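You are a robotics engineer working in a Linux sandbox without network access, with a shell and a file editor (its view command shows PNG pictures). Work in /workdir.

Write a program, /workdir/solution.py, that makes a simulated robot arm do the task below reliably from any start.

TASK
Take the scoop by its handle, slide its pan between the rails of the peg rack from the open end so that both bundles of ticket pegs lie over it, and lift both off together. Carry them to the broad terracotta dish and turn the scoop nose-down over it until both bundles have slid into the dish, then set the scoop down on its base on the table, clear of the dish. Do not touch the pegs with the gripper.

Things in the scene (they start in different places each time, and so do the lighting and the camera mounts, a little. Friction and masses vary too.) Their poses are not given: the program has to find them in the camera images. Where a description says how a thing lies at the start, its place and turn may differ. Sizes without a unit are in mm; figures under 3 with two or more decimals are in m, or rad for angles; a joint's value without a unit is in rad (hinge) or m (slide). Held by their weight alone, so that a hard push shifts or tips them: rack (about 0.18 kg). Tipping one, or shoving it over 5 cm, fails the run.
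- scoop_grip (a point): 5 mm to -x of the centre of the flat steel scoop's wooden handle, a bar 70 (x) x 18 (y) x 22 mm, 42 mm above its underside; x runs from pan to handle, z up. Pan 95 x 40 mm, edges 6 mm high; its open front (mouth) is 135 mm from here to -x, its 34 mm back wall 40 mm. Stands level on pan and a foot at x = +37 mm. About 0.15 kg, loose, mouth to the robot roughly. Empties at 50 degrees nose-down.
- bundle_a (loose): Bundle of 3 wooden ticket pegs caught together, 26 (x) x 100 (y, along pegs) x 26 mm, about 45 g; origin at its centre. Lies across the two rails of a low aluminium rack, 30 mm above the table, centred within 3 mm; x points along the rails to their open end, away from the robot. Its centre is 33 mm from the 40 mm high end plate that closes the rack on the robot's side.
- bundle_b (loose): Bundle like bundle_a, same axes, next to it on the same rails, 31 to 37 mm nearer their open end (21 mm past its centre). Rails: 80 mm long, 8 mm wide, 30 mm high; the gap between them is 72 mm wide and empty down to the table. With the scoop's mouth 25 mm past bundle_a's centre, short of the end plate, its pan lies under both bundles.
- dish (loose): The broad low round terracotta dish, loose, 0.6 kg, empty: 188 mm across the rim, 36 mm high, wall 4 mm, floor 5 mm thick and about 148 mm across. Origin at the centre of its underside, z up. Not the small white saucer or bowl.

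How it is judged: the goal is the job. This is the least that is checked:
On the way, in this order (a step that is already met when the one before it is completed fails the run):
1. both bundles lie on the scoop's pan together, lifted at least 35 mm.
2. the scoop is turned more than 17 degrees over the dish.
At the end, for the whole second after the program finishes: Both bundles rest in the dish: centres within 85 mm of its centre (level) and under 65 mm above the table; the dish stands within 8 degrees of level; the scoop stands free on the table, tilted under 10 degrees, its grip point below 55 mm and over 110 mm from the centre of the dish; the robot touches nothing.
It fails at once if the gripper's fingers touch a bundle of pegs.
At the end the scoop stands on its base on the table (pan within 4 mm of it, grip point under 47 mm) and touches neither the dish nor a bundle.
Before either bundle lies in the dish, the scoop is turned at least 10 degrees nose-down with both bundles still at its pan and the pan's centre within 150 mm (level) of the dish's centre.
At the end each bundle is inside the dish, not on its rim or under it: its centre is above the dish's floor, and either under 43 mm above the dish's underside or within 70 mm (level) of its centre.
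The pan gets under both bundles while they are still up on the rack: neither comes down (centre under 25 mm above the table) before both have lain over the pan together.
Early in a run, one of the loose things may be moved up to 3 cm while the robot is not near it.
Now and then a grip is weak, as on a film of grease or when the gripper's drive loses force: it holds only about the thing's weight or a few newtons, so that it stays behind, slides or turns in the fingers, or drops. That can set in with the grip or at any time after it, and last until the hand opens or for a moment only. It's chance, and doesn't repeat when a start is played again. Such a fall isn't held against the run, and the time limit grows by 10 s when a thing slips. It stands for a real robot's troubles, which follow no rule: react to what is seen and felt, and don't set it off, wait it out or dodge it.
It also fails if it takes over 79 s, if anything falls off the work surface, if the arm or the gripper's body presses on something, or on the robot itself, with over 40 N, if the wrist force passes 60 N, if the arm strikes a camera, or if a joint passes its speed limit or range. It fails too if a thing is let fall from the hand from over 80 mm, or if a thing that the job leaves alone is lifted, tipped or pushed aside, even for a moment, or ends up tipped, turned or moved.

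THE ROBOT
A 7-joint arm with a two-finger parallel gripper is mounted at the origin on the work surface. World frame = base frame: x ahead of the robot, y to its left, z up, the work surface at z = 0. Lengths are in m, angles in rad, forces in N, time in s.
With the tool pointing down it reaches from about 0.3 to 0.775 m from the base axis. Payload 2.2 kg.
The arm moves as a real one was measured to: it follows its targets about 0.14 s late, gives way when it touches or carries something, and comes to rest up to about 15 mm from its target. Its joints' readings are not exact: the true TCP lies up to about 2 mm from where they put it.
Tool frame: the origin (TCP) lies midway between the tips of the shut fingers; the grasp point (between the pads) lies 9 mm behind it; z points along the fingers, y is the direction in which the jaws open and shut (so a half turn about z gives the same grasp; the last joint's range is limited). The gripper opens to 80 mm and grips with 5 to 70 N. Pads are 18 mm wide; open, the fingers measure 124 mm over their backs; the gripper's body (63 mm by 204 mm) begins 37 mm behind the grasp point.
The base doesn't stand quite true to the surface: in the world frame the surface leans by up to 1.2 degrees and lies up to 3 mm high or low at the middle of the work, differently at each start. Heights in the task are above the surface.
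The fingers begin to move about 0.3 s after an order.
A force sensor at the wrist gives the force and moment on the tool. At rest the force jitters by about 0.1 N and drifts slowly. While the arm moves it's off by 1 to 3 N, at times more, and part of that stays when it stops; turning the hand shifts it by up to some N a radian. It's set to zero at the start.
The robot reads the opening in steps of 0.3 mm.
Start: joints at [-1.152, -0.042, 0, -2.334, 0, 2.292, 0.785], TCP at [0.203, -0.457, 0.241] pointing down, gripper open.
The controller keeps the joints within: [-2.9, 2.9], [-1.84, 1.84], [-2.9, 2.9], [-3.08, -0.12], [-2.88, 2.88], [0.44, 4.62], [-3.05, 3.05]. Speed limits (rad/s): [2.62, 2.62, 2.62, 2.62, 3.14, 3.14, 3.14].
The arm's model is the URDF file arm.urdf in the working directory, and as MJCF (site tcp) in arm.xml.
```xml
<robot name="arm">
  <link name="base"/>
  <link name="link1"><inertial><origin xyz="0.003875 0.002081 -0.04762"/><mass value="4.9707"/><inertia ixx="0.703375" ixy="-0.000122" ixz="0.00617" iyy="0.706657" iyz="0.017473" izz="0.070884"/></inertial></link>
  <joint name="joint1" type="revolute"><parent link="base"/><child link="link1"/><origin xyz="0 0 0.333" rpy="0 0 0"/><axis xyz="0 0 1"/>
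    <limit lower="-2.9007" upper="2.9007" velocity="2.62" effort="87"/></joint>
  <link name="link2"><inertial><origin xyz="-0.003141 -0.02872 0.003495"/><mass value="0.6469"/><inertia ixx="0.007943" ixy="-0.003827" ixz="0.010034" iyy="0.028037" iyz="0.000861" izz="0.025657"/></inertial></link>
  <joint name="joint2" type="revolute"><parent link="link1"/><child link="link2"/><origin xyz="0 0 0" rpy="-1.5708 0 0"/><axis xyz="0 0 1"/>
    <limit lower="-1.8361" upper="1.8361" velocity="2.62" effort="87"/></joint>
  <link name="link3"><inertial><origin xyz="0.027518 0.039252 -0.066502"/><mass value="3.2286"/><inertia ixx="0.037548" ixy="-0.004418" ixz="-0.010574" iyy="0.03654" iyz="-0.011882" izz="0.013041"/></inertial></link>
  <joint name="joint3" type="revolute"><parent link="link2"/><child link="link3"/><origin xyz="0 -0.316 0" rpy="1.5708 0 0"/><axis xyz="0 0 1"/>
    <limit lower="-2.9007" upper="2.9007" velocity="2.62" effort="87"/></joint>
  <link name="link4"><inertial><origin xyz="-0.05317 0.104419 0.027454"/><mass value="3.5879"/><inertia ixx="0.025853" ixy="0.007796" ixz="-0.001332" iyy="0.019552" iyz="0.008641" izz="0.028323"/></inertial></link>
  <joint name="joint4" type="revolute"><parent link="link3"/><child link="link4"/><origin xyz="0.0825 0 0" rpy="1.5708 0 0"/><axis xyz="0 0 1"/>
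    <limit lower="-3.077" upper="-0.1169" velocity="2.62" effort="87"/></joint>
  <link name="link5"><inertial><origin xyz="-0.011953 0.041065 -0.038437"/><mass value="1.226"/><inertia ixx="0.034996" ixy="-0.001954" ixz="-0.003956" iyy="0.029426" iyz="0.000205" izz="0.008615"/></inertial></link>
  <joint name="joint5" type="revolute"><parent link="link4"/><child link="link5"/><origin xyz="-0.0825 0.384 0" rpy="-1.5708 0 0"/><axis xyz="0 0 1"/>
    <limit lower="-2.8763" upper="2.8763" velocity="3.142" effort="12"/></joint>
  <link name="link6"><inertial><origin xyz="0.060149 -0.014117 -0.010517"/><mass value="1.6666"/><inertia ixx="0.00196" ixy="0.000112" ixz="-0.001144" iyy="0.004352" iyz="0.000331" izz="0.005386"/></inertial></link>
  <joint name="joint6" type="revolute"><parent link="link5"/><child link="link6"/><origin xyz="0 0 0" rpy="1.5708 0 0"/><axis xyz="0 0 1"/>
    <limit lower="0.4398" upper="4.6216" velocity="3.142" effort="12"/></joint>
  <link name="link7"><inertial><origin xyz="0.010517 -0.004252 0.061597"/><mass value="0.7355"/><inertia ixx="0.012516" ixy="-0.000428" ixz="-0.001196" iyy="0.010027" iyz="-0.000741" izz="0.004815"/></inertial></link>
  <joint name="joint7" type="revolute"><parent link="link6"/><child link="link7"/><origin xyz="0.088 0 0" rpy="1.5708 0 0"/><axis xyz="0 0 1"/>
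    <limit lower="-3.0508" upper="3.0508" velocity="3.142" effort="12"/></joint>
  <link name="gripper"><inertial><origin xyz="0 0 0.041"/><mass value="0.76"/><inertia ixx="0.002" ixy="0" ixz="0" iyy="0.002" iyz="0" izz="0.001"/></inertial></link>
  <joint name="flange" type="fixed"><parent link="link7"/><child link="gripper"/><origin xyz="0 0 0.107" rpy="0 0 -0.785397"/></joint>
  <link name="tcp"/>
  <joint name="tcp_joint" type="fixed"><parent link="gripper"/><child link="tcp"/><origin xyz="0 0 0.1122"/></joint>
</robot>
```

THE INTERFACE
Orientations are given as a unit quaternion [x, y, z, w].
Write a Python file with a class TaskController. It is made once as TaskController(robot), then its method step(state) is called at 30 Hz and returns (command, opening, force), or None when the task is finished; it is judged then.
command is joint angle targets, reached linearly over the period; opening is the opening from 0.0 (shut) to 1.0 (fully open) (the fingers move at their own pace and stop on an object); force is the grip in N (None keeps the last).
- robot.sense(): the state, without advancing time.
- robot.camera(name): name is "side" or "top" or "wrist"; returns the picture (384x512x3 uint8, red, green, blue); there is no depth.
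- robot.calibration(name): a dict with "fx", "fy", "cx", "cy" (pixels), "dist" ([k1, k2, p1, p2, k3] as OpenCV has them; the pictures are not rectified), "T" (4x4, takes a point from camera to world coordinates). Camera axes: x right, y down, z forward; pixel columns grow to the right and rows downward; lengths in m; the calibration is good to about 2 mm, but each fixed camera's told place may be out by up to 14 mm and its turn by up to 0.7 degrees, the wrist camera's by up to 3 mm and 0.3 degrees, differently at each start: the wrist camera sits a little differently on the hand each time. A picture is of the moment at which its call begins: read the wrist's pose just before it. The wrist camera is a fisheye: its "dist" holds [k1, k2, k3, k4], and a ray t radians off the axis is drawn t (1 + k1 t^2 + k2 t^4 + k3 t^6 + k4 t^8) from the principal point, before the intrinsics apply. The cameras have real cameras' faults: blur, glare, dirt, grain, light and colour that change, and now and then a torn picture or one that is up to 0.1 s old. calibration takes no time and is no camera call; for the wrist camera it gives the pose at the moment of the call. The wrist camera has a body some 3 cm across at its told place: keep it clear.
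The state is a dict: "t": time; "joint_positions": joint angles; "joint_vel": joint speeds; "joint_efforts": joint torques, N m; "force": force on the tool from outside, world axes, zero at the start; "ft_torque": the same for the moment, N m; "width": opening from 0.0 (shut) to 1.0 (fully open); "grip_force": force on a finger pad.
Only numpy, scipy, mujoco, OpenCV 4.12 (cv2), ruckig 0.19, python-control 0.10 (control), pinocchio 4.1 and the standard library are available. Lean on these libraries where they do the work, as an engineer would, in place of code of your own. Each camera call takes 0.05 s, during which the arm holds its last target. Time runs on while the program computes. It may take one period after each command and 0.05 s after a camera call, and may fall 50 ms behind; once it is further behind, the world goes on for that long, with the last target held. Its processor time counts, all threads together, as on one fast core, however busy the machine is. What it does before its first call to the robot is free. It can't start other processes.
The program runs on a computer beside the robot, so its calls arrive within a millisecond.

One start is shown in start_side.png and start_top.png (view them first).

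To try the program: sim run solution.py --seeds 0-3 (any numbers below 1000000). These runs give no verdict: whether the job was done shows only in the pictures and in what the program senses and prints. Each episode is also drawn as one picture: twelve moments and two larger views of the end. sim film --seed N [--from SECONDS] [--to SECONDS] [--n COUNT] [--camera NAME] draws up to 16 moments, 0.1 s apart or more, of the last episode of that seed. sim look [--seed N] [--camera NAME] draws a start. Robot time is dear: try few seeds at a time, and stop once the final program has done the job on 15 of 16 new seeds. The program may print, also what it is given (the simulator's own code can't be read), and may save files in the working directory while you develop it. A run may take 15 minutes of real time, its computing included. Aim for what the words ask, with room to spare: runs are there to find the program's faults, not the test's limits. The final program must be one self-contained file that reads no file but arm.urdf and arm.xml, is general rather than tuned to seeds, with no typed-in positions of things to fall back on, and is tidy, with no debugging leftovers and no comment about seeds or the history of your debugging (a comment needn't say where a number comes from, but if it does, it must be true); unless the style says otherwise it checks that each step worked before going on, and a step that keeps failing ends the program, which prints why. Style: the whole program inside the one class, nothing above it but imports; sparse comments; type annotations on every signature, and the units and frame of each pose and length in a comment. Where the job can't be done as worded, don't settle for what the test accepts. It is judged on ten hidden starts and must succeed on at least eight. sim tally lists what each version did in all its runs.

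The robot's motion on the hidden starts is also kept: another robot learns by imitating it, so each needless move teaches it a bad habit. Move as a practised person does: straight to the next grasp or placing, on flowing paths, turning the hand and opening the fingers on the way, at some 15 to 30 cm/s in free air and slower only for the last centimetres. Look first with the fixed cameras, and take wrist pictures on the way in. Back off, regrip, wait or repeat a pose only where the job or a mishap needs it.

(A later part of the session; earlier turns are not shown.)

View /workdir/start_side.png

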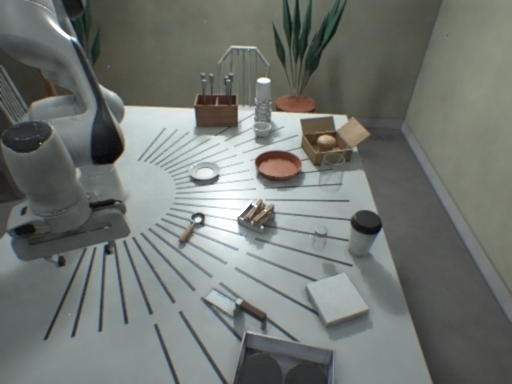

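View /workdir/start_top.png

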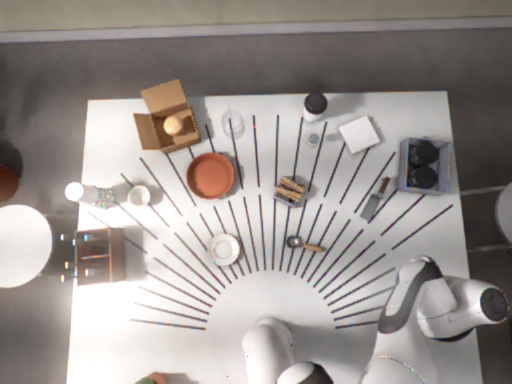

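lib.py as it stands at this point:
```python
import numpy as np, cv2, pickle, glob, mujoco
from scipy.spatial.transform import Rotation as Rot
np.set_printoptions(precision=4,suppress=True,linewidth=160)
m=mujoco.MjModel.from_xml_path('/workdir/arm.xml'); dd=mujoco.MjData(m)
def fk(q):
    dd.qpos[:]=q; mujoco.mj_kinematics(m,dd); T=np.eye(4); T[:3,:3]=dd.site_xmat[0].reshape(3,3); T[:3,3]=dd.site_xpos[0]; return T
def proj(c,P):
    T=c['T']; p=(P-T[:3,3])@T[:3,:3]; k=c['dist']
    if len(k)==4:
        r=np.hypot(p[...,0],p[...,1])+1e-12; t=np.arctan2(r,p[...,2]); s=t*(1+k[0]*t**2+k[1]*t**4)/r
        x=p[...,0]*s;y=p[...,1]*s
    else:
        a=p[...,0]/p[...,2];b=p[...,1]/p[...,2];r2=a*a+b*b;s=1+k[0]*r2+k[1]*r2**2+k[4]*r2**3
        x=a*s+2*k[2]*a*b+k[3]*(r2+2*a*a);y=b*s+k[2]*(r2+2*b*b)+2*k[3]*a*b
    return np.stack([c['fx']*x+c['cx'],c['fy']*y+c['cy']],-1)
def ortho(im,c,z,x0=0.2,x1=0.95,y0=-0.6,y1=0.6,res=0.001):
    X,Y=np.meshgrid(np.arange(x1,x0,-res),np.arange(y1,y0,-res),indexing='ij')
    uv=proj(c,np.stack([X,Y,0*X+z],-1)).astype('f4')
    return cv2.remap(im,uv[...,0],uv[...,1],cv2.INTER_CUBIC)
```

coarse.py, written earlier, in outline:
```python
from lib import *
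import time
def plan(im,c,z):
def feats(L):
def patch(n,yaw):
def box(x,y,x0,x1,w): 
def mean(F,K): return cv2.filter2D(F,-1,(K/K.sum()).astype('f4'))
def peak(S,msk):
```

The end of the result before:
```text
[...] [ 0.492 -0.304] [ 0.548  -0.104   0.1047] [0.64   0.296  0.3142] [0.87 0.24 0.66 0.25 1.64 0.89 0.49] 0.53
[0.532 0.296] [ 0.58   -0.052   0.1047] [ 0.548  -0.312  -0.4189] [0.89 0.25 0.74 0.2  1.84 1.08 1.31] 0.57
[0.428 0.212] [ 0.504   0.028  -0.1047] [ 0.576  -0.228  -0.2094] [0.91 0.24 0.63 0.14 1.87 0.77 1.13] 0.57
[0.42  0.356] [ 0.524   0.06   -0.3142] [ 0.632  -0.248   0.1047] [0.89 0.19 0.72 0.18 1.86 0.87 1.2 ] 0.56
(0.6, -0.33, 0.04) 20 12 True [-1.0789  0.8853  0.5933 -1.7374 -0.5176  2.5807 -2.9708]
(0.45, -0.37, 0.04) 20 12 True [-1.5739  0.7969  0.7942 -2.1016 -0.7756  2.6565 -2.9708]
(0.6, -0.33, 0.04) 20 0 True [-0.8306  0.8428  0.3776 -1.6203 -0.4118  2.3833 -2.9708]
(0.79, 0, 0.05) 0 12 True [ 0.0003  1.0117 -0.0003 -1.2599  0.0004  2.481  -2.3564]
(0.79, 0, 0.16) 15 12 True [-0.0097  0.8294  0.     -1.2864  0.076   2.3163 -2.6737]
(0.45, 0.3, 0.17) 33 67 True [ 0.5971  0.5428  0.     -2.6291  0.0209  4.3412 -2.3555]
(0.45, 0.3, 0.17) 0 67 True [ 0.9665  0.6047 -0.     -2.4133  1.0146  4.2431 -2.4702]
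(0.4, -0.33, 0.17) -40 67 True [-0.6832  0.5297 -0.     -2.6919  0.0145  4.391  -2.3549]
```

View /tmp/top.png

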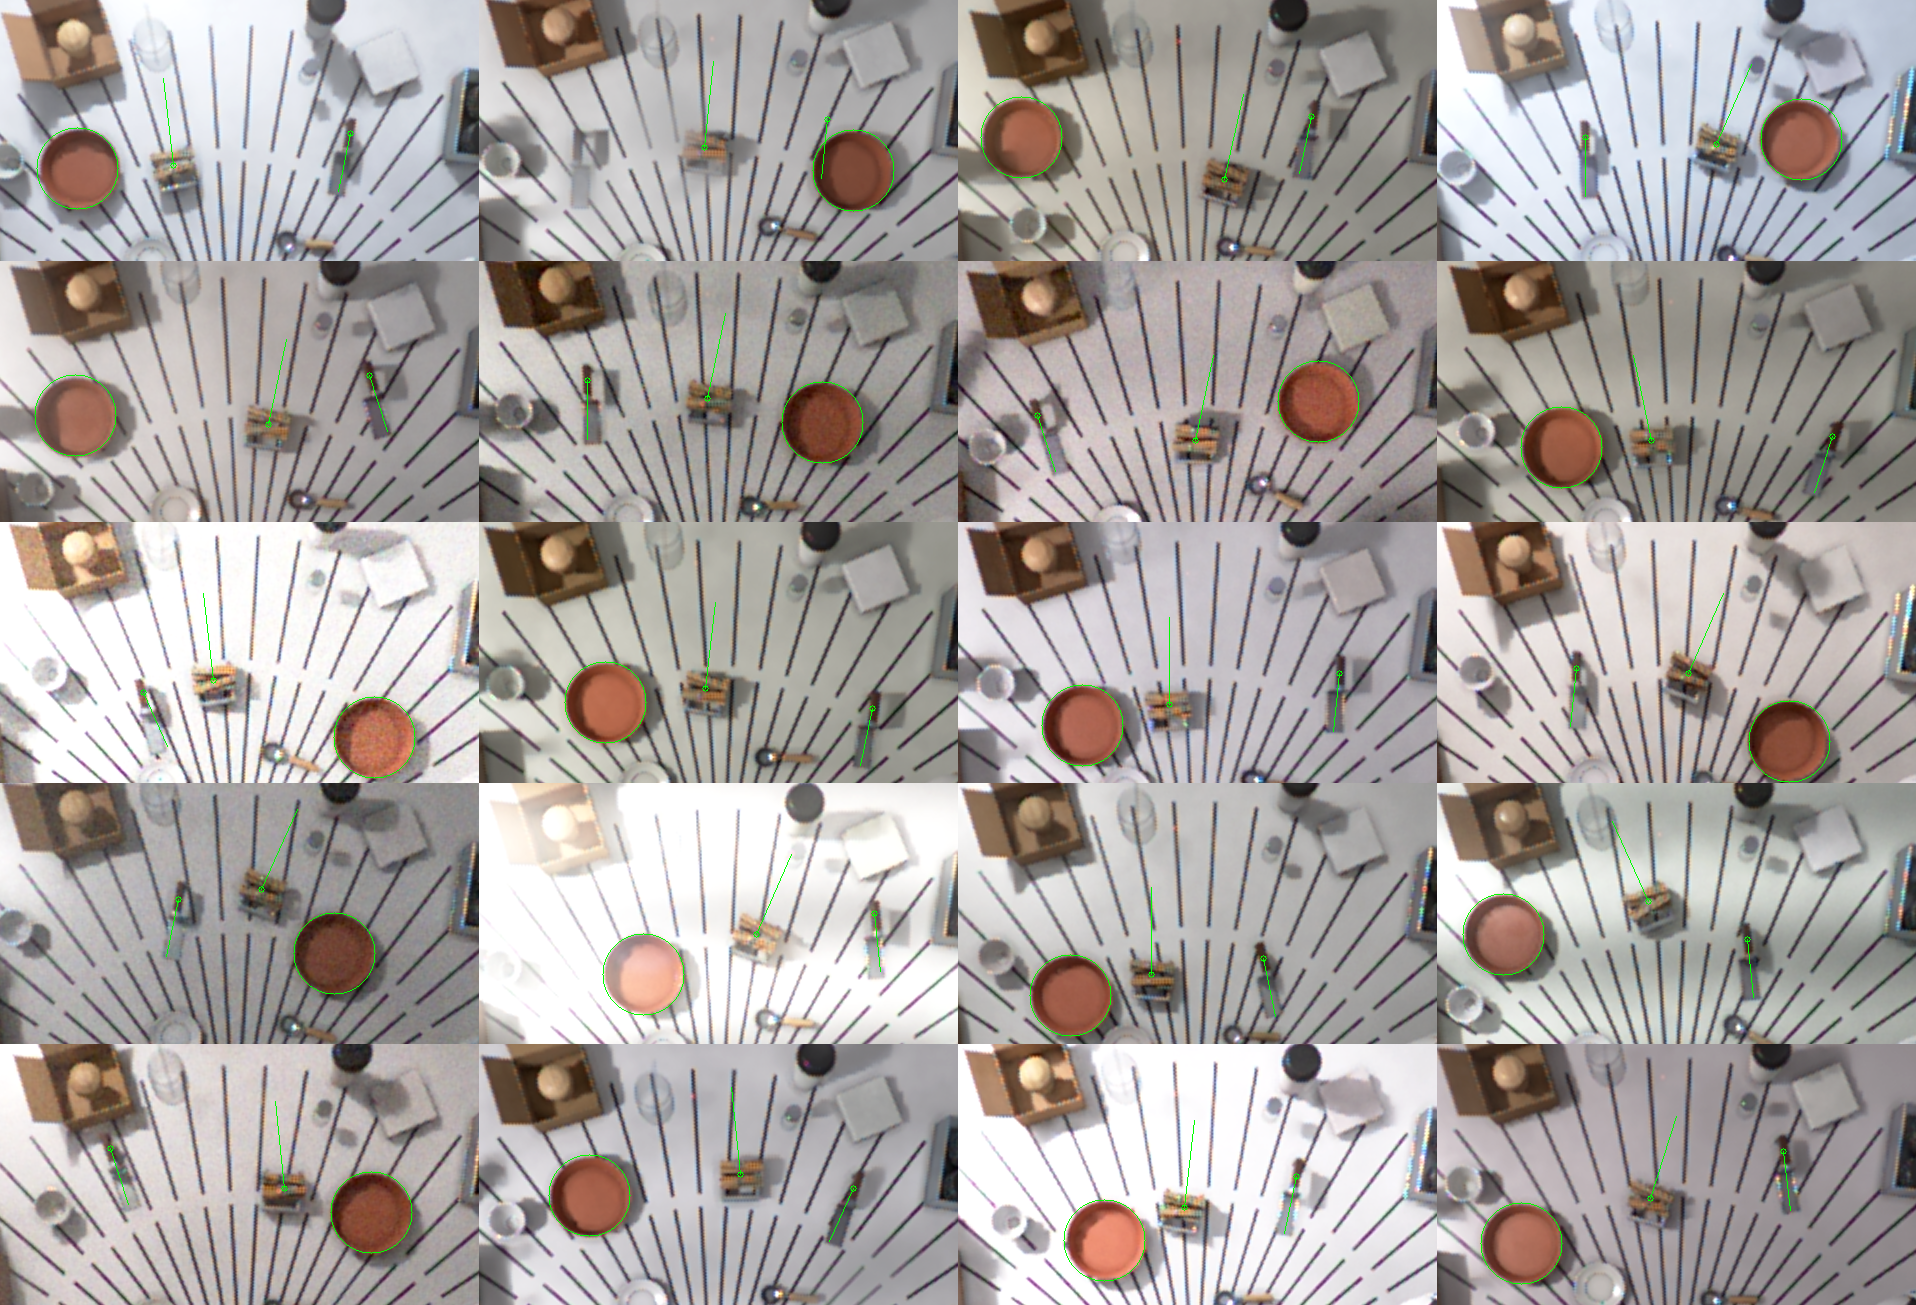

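```bash
cd /workdir; cat > probe1.py <<'E'
import sys; sys.path.insert(0,'/workdir')
from lib import *
import coarse, time, ruckig
from scipy.interpolate import CubicSpline
B=np.radians(12)
HAND=np.eye(4); HAND[:3,:3]=Rot.from_euler('Y',-B).as_matrix()@np.diag([-1,1,-1.]); HAND[:3,3]=HAND[:3,2]*0.009
def mat(v):
    T=np.eye(4); T[:3,:3]=Rot.from_euler('ZYX',[v[3],-v[4],v[5]]).as_matrix(); T[:3,3]=v[:3]; return T
def vec(T):
    e=Rot.from_matrix(T[:3,:3]).as_euler('ZYX'); return np.r_[T[:3,3],e[0],-e[1],e[2]]
def ik(q,T,sw):
    q=q.copy(); J=np.zeros((6,7))
    for i in range(3):
        F=fk(q); mujoco.mj_comPos(m,dd); mujoco.mj_jacSite(m,dd,J[:3],J[3:],0)
        e=np.r_[T[:3,3]-F[:3,3],Rot.from_matrix(T[:3,:3]@F[:3,:3].T).as_rotvec()]
        P=J.T@np.linalg.inv(J@J.T+1e-5*np.eye(6)); z=np.zeros(7); z[2]=0.3*(sw-q[2])
        q+=P@e+z-P@(J@z)
    return q
class TaskController:
    def __init__(s,r):
        s.r=r; s.g=None; s.log=[]; s.pics=[]; s.strokes=[]
    def go(s,goal,v=0.25,w=1.8):
        goal=np.r_[goal,np.zeros(7-len(goal))]; d=goal-s.goal; s.goal=goal
        L=max(np.linalg.norm(d[:3])/v,np.abs(d[3:]).max()/w)
        i=ruckig.InputParameter(1); i.current_position=[0];i.target_position=[L];i.max_velocity=[1];i.max_acceleration=[3];i.max_jerk=[15]
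        tr=ruckig.Trajectory(1); ruckig.Ruckig(1).calculate(i,tr); s.strokes.append((s.st['t'],tr,d/L)); return s.st['t']+tr.duration
    def until(s,t,every=0.25):
        while s.st['t']<t:
            if s.st['t']>=s.nxt:
                s.nxt=s.st['t']+every; c=s.r.calibration('wrist'); s.pics.append((s.r.camera('wrist'),c,s.st,s.tag)); s.st=s.r.sense()
            yield
    def run(s):
        d={}
        for n in ['top','side']: d[n+'_c']=s.r.calibration(n); d[n]=[s.r.camera(n) for _ in range(2)]
        dish,rack,sc,_=coarse.detect(d); s.d=d; d['co']=(dish,rack,sc); print(dish,rack,sc)
        yield
        s.nxt=s.st['t']+1.2; s.tag='scoop'
        sw=np.clip(2.5*(sc[2]-np.arctan2(sc[1],sc[0])-0.45),0,0.9)
        yield from s.until(s.go([sc[0],sc[1],0.16,sc[2],0,0,sw])-0.4)
        yield from s.until(s.go([sc[0],sc[1],0.085,sc[2],0,0,sw],0.12)+1.0)
        s.tag='rack'; u=np.array([np.cos(rack[2]),np.sin(rack[2])]); 
        yield from s.until(s.go([sc[0],sc[1],0.16,sc[2],0,0,sw])-0.3)
        yield from s.until(s.go([*(rack[:2]+0.12*u),0.16,rack[2],0,0,0])+0.6)
        yield from s.until(s.go([*(rack[:2]+0.08*u),0.11,rack[2],0,0,0],0.1)+0.6)
        s.tag='dish'; a=np.arctan2(dish[1],dish[0]); u=np.array([np.cos(a),np.sin(a)])
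        yield from s.until(s.go([*(rack[:2]+0.08*np.array([1,0])),0.18,rack[2],0,0,0],0.2)-0.2)
        yield from s.until(s.go([*(dish+0.08*u),0.2,a,0,0,0]))
        yield from s.until(s.go([*(dish+0.06*u),0.19,a,0.95,0,0],w=0.7)+0.6)
        d['log']=s.log; d['pics']=s.pics; pickle.dump(d,open(f'/workdir/data/s1_{time.time_ns()}.pkl','wb'))
    def step(s,st):
        s.st=st
        if s.g is None:
            s.q=st['joint_positions'].copy(); s.base=np.r_[vec(fk(s.q)@np.linalg.inv(HAND)),0]; s.base[3]-=2*np.pi; s.goal=s.base.copy(); s.g=s.run()
        try: next(s.g)
        except StopIteration: return None
        t=s.st['t']+1/30; v=s.base+sum(d*tr.at_time(min(t-t0,tr.duration))[0][0] for t0,tr,d in s.strokes)
        s.q=ik(s.q,mat(v)@HAND,v[6]); s.log.append((st,t,s.q.copy()))
        return s.q,1.0,None
E
sim run probe1.py --seeds 1-4
```

```text
seed 1: ran (16.58 s, 0.38 s of it while the program computed)
  peaks (forces smoothed over 0.04 s; joint_speed as a share of its limit): {'wrist_N': 1.66, 'joint_speed': 0.67}
  printed:
    [0.492 0.372] [0.5    0.152  0.1047] [ 0.572  -0.256  -0.2094]
seed 2: ran (17.41 s, 0.28 s of it while the program computed)
  peaks (forces smoothed over 0.04 s; joint_speed as a share of its limit): {'wrist_N': 1.73, 'joint_speed': 0.4}
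  printed:
    [ 0.508 -0.24 ] [ 0.564   0.024  -0.2094] [0.604 0.3   0.   ]
seed 3: ran (17.0 s, 0.52 s of it while the program computed)
  peaks (forces smoothed over 0.04 s; joint_speed as a share of its limit): {'wrist_N': 1.74, 'joint_speed': 0.57}
  printed:
    [0.524 0.376] [ 0.504  -0.068  -0.2094] [ 0.616  -0.3     0.3142]
seed 4: ran (16.61 s, 0.38 s of it while the program computed)
  peaks (forces smoothed over 0.04 s; joint_speed as a share of its limit): {'wrist_N': 1.69, 'joint_speed': 0.66}
  printed:
    [0.564 0.404] [ 0.468  -0.064  -0.2094] [ 0.612  -0.264  -0.2094]
seed 1 drawn, picture: /workdir/pics/film_24_1.png
seed 2 drawn, picture: /workdir/pics/film_24_2.png
seed 3 drawn, picture: /workdir/pics/film_24_3.png
seed 4 drawn, picture: /workdir/pics/film_24_4.png
4 run
```

```bash
cd /workdir; python -c "
from lib import *
F=sorted(glob.glob('data/s1_*'))
d=pickle.load(open(F[0],'rb')); P=d['pics']; print(len(P),d['co'])
idx=np.linspace(2,len(P)-1,16).astype(int)
o=[cv2.putText(P[i][0].copy(),f'{i} {P[i][3]}',(5,20),0,.6,(0,255,0)) for i in idx]
cv2.imwrite('/tmp/a.png',np.vstack([np.hstack(o[i*4:i*4+4]) for i in range(4)])[...,::-1])
L=d['log']; t=np.array([l[0]['t'] for l in L]); tc=np.array([l[1] for l in L]); qc=np.array([l[2] for l in L]); q=np.array([l[0]['joint_positions'] for l in L])
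for k in range(0,len(L),6):
    ql=np.array([np.interp(t[k]-0.14,tc,qc[:,j]) for j in range(7)])
    print(round(t[k],2),fk(q[k])[:3,3].round(3),((fk(q[k])-fk(ql))[:3,3]*1000).round(1),((q[k]-ql)*1000).round(0),L[k][0]['force'].round(1),L[k][0]['ft_torque'].round(2))
"; python -c "import matplotlib"
```

View /tmp/a.png

View /workdir/pics/film_24_3.png

```text
55 (array([0.524, 0.376]), array([ 0.504 , -0.068 , -0.2094]), array([ 0.616 , -0.3   ,  0.3142]))
0.0 [ 0.203 -0.457  0.241] [0. 0. 0.] [-0. -0.  0. -0.  0.  0. -0.] [0. 0. 0.] [-0.   -0.   -0.01]
0.92 [ 0.203 -0.457  0.241] [0. 0. 0.] [-0. -0.  0. -0.  0.  0.  0.] [-0.3  0.1 -0.1] [-0.  0. -0.]
1.12 [ 0.208 -0.455  0.24 ] [-0.3  0.3  0.3] [-2. -2.  2. -2. -0.  1. -9.] [-0.  -0.  -0.9] [-0.02  0.09 -0.03]
1.32 [ 0.228 -0.444  0.235] [-1.7  2.8  0.2] [ -4. -10.   3. -12.   3.   4.  -7.] [-1.1 -0.3  0.5] [-0.04  0.07 -0.01]
1.52 [ 0.26  -0.427  0.228] [-1.3  7.8 -0.5] [ -2. -19.   4. -25.  17.   6.   6.] [-1.6 -0.7 -1.3] [-0.    0.01 -0.02]
1.72 [ 0.292 -0.413  0.221] [-1.6  9.1 -0.1] [ -0. -22.   4. -27.  19.   3.  10.] [ 0.5 -0.3  1.5] [-0.01 -0.01 -0.01]
1.92 [ 0.323 -0.402  0.214] [-2.7  8.6  0.3] [ -0. -21.   4. -25.  19.   0.  11.] [-0.5 -1.2 -1.7] [ 0.01 -0.02 -0.02]
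2.17 [ 0.361 -0.388  0.206] [-5.1  7.1  0.7] [ -2. -23.   1. -26.  20.   1.  17.] [-2.4  0.  -0.4] [0.03 0.   0.01]
2.42 [ 0.4   -0.373  0.198] [-5.6  7.   1. ] [  2. -24.  -1. -27.  21.   1.  18.] [-2.4 -1.6  2.6] [0.09 0.01 0.01]
2.67 [ 0.441 -0.357  0.189] [-5.6  8.1  1.2] [ 14. -27. -11. -29.  23.  -0.  19.] [-0.4 -0.5 -2.9] [0.12 0.08 0.02]
2.92 [ 0.482 -0.34   0.18 ] [-6.1  9.7  1.4] [ 26. -33. -20. -31.  26.  -2.  20.] [-1.9 -1.2 -1.1] [0.12 0.14 0.  ]
3.17 [ 0.52  -0.325  0.172] [-8.4  9.5  1.5] [ 26. -40. -23. -37.  30.  -3.  18.] [-1.6 -0.8 -0.7] [0.07 0.21 0.02]
3.42 [ 0.56  -0.309  0.163] [-9.1  9.4  1.8] [ 25. -50. -27. -46.  34.  11.  17.] [-1.3 -1.1  0.4] [-0.02  0.28  0.01]
3.67 [ 0.596 -0.296  0.154] [-9.1  8.4  0.4] [ 19. -52. -30. -54.  35.  30.  35.] [ 0.5 -1.4  0.5] [-0.08  0.26  0.05]
3.92 [ 0.611 -0.296  0.141] [-6.3  3.2 -0.4] [  1. -28. -14. -36.  24.  25.  23.] [ 0.7 -1.1  0.9] [-0.19  0.29  0.  ]
4.17 [ 0.61  -0.295  0.116] [-7.8  4.   2.5] [-11. -24.   4. -29.  20.  -5.  -3.] [ 0.4 -1.1 -0.2] [-0.16  0.29  0.  ]
4.42 [ 0.609 -0.295  0.089] [-8.3  4.3  2.4] [-12. -23.   5. -29.  25.  -8. -23.] [-0.1 -0.9 -0.3] [-0.19  0.3   0.01]
4.67 [ 0.611 -0.296  0.074] [-7.1  3.5 -2.5] [  0. -15.  -9. -20.  30.  -3. -29.] [-0.  -1.2 -0.5] [-0.18  0.29  0.01]
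4.92 [ 0.613 -0.297  0.074] [-5.2  2.4 -1.8] [  8. -18. -17. -16.  34.   3. -30.] [-0.3 -1.2 -0.5] [-0.17  0.28  0.01]
5.17 [ 0.613 -0.297  0.075] [-4.5  2.8 -1.1] [ 11. -20. -18. -16.  35.   4. -29.] [-0.1 -1.4 -0.5] [-0.18  0.29  0.01]
5.42 [ 0.613 -0.297  0.075] [-4.5  2.7 -1.1] [ 12. -20. -19. -16.  35.   5. -29.] [-0.1 -1.4 -0.4] [-0.18  0.27  0.01]
5.67 [ 0.613 -0.297  0.075] [-4.5  2.7 -1.1] [ 12. -20. -20. -16.  35.   5. -29.] [-0.1 -1.4 -0.2] [-0.16  0.29 -0.01]
5.92 [ 0.615 -0.296  0.077] [-3.3  3.  -1.6] [ 13. -17. -20. -13.  33.   8. -28.] [-1.2 -1.1 -1. ] [-0.18  0.33  0.  ]
6.17 [ 0.622 -0.297  0.094] [  4.5   2.5 -12.7] [ 15.  29. -15.  10.  -7.  28.  -5.] [-0.3 -2.1 -0.9] [-0.16  0.32  0.01]
6.42 [ 0.626 -0.301  0.134] [  7.8  -1.5 -10.6] [  9.  40.  -5.  23. -23.  22.  17.] [ 0.5 -1.5 -0.1] [-0.24  0.3  -0.01]
6.67 [ 0.627 -0.282  0.147] [ 8.1 -2.9 -4.4] [-14.  49.  23.  38. -10.  -9. -13.] [ 0.  -1.7  0.1] [-0.33  0.34  0.  ]
6.92 [ 0.632 -0.22   0.134] [ 11.8   1.8 -17.3] [-16.  83.  28.  59.  -9. -15. -37.] [ 1.5 -2.4 -0.1] [-0.19  0.31  0.02]
7.17 [ 0.634 -0.153  0.133] [ 12.1   6.7 -18. ] [ -9.  72.  25.  57. -12. -16. -25.] [-0.8 -2.  -1.3] [-0.1   0.3   0.02]
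7.42 [ 0.632 -0.102  0.14 ] [  9.3   5.8 -10.7] [-13.  45.  24.  44. -13. -17. -24.] [-0.4 -0.4 -0.7] [0.06 0.3  0.02]
7.67 [ 0.63  -0.088  0.144] [ 6.9  5.1 -7. ] [ -8.  31.  18.  33. -19. -14.  -9.] [-0.7 -1.4  0.1] [0.03 0.31 0.03]
7.92 [ 0.629 -0.096  0.144] [ 5.5 -2.6 -7.2] [-18.  30.  16.  31. -24. -13.  -0.] [-0.7 -1.9 -0.1] [-0.03  0.33  0.02]
8.17 [ 0.629 -0.096  0.144] [ 5.4 -2.8 -7.2] [-21.  30.  18.  31. -24. -12.   1.] [-0.5 -1.6 -0.5] [-0.01  0.32  0.01]
8.42 [ 0.628 -0.096  0.144] [ 5.4 -2.5 -7.3] [-20.  30.  18.  31. -24. -12.   1.] [-0.4 -1.9 -0.3] [-0.02  0.3   0.01]
8.67 [ 0.623 -0.094  0.137] [ 6.4 -2.5 -6. ] [-21.  29.  19.  33. -22. -14.  -1.] [-0.3 -1.6  0.7] [-0.02  0.28  0.01]
8.92 [ 0.608 -0.091  0.12 ] [ 5.7 -2.1 -4.5] [-21.  25.  19.  31. -18. -17.  -7.] [-0.1 -2.2 -0.3] [-0.01  0.3   0.  ]
9.17 [ 0.592 -0.088  0.104] [ 3.5 -1.7 -2.9] [-21.  16.  18.  22. -13. -18. -13.] [-0.2 -1.4  0.2] [-0.03  0.36  0.02]
9.42 [ 0.586 -0.086  0.098] [ 1.6 -1.4 -3. ] [-21.  12.  18.  16.  -9. -16. -16.] [-0.9 -1.6 -0.4] [-0.04  0.34  0.01]
9.67 [ 0.586 -0.086  0.098] [ 1.7 -1.4 -2.9] [-20.  12.  17.  16.  -8. -15. -17.] [-0.4 -1.7 -0.1] [-0.02  0.32  0.01]
9.92 [ 0.586 -0.086  0.098] [ 1.7 -1.4 -2.9] [-20.  12.  17.  16.  -8. -15. -17.] [-0.4 -1.7 -0.2] [-0.02  0.31  0.02]
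10.17 [ 0.586 -0.086  0.098] [ 1.7 -1.4 -3.2] [-20.  13.  17.  16.  -8. -14. -17.] [-0.3 -1.7 -0.2] [-0.02  0.32 -0.  ]
10.42 [ 0.588 -0.084  0.105] [  4.   -2.6 -12.1] [-21.  37.  16.  19.  -8.  16. -18.] [-1.3 -2.4 -2. ] [-0.04  0.34  0.02]
10.67 [ 0.592 -0.075  0.139] [  6.6  -2.7 -13.7] [-20.  44.  15.  21.  -7.  29. -18.] [-1.  -1.7 -0.9] [-0.01  0.35  0.02]
10.92 [ 0.593 -0.069  0.167] [ 6.9 -1.2 -3.8] [-17.  22.  16.  17.  -7.  15. -17.] [-0.8 -2.2  0.6] [-0.03  0.35  0.02]
11.17 [ 0.593 -0.052  0.167] [ 6.9 -4.8 -5.2] [-16.  26.   8.  20.  -3.  13. -20.] [-0.9 -2.8 -1.1] [-0.16  0.37 -0.02]
11.42 [0.595 0.006 0.166] [ 7.9 -3.8 -8.1] [ -8.  34.   1.  23.   2.  17. -20.] [ 0.5 -1.9 -0. ] [-0.09  0.33  0.02]
11.67 [0.591 0.072 0.167] [ 3.5  0.3 -9.7] [ -3.  26.   2.   6.   2.  27. -13.] [ 0.1 -2.1 -1. ] [-0.12  0.34  0.01]
11.92 [0.586 0.133 0.174] [-1.8 -1.5 -5.3] [ -5.   4.   2. -15.  -1.  26.  -8.] [ 1.  -1.7  0.4] [-0.15  0.34  0.01]
12.17 [0.582 0.194 0.184] [-6.4 -3.5  1.6] [ -5. -23.   3. -35.  -5.  22.   4.] [-0.5 -1.8  0.6] [-0.16  0.33  0.01]
12.42 [0.581 0.255 0.186] [-7.8 -5.   1.8] [ -6. -29.   4. -44. -12.  25.  19.] [ 0.4 -1.1 -0.9] [-0.19  0.32  0.01]
12.67 [0.582 0.316 0.188] [-7.8 -6.8  0.9] [ -7. -30.   4. -50. -21.  27.  26.] [ 0.3 -0.9  0.4] [-0.21  0.31 -0.  ]
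12.92 [0.582 0.375 0.191] [-7.9 -8.8  0.9] [ -8. -36.   6. -59. -24.  30.  29.] [ 1.9 -0.3 -0.3] [-0.19  0.27  0.  ]
13.17 [0.583 0.416 0.19 ] [-7.  -4.8 -1.1] [-11. -26.  14. -49. -27.  30.  33.] [-0.2 -0.2 -0.3] [-0.13  0.29  0.03]
13.42 [0.588 0.42  0.188] [-2.8 -3.6 -3.1] [-17. -11.  18. -30. -29.  25.  26.] [ 0.  -1.4 -0.2] [-0.23  0.24 -0.  ]
13.67 [0.594 0.424 0.19 ] [ 4.5  0.5 -0.6] [-18.  11.  18.  15. -28.  -0.  23.] [ 0.1 -1.7  0.5] [-0.28  0.31  0.01]
13.92 [0.6   0.43  0.182] [11.6  7.5 -7.1] [-18.  48.  17.  59. -28.  -8.  23.] [ 0.5 -0.8 -0.3] [-0.41  0.47  0.01]
14.17 [0.597 0.428 0.18 ] [10.4  7.4 -8.5] [-18.  47.  15.  53. -28.  -2.  23.] [-0.1 -1.   0.3] [-0.55  0.68 -0.  ]
14.42 [0.59  0.423 0.185] [ 5.3  4.1 -2.8] [-18.  21.  13.  28. -28.  -7.  23.] [ 0.1 -0.8  0.4] [-0.68  0.83 -0.02]
14.67 [0.583 0.419 0.19 ] [0.5 1.  3.3] [-18.  -8.  12.   2. -28. -15.  23.] [ 0.3 -1.6  0.2] [-0.77  0.96 -0.01]
14.92 [0.578 0.416 0.186] [-1.7 -0.8 -0.1] [-18. -12.  11.  -9. -28. -21.  22.] [-0.5 -2.  -0.6] [-0.86  1.08 -0.01]
15.17 [0.575 0.413 0.181] [-4.  -2.7 -5.9] [-18.  -5.  10. -16. -28. -11.  21.] [ 0.1 -1.2  0.2] [-0.92  1.15 -0.02]
15.42 [0.576 0.414 0.182] [-3.1 -2.1 -4. ] [-18.  -5.  10. -13. -28.  -9.  20.] [ 0.2 -1.2  0. ] [-0.88  1.1  -0.02]
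15.67 [0.577 0.414 0.183] [-2.9 -1.9 -3.7] [-18.  -5.  10. -12. -28.  -9.  20.] [ 0.2 -1.4 -0.1] [-0.89  1.13 -0.02]
```

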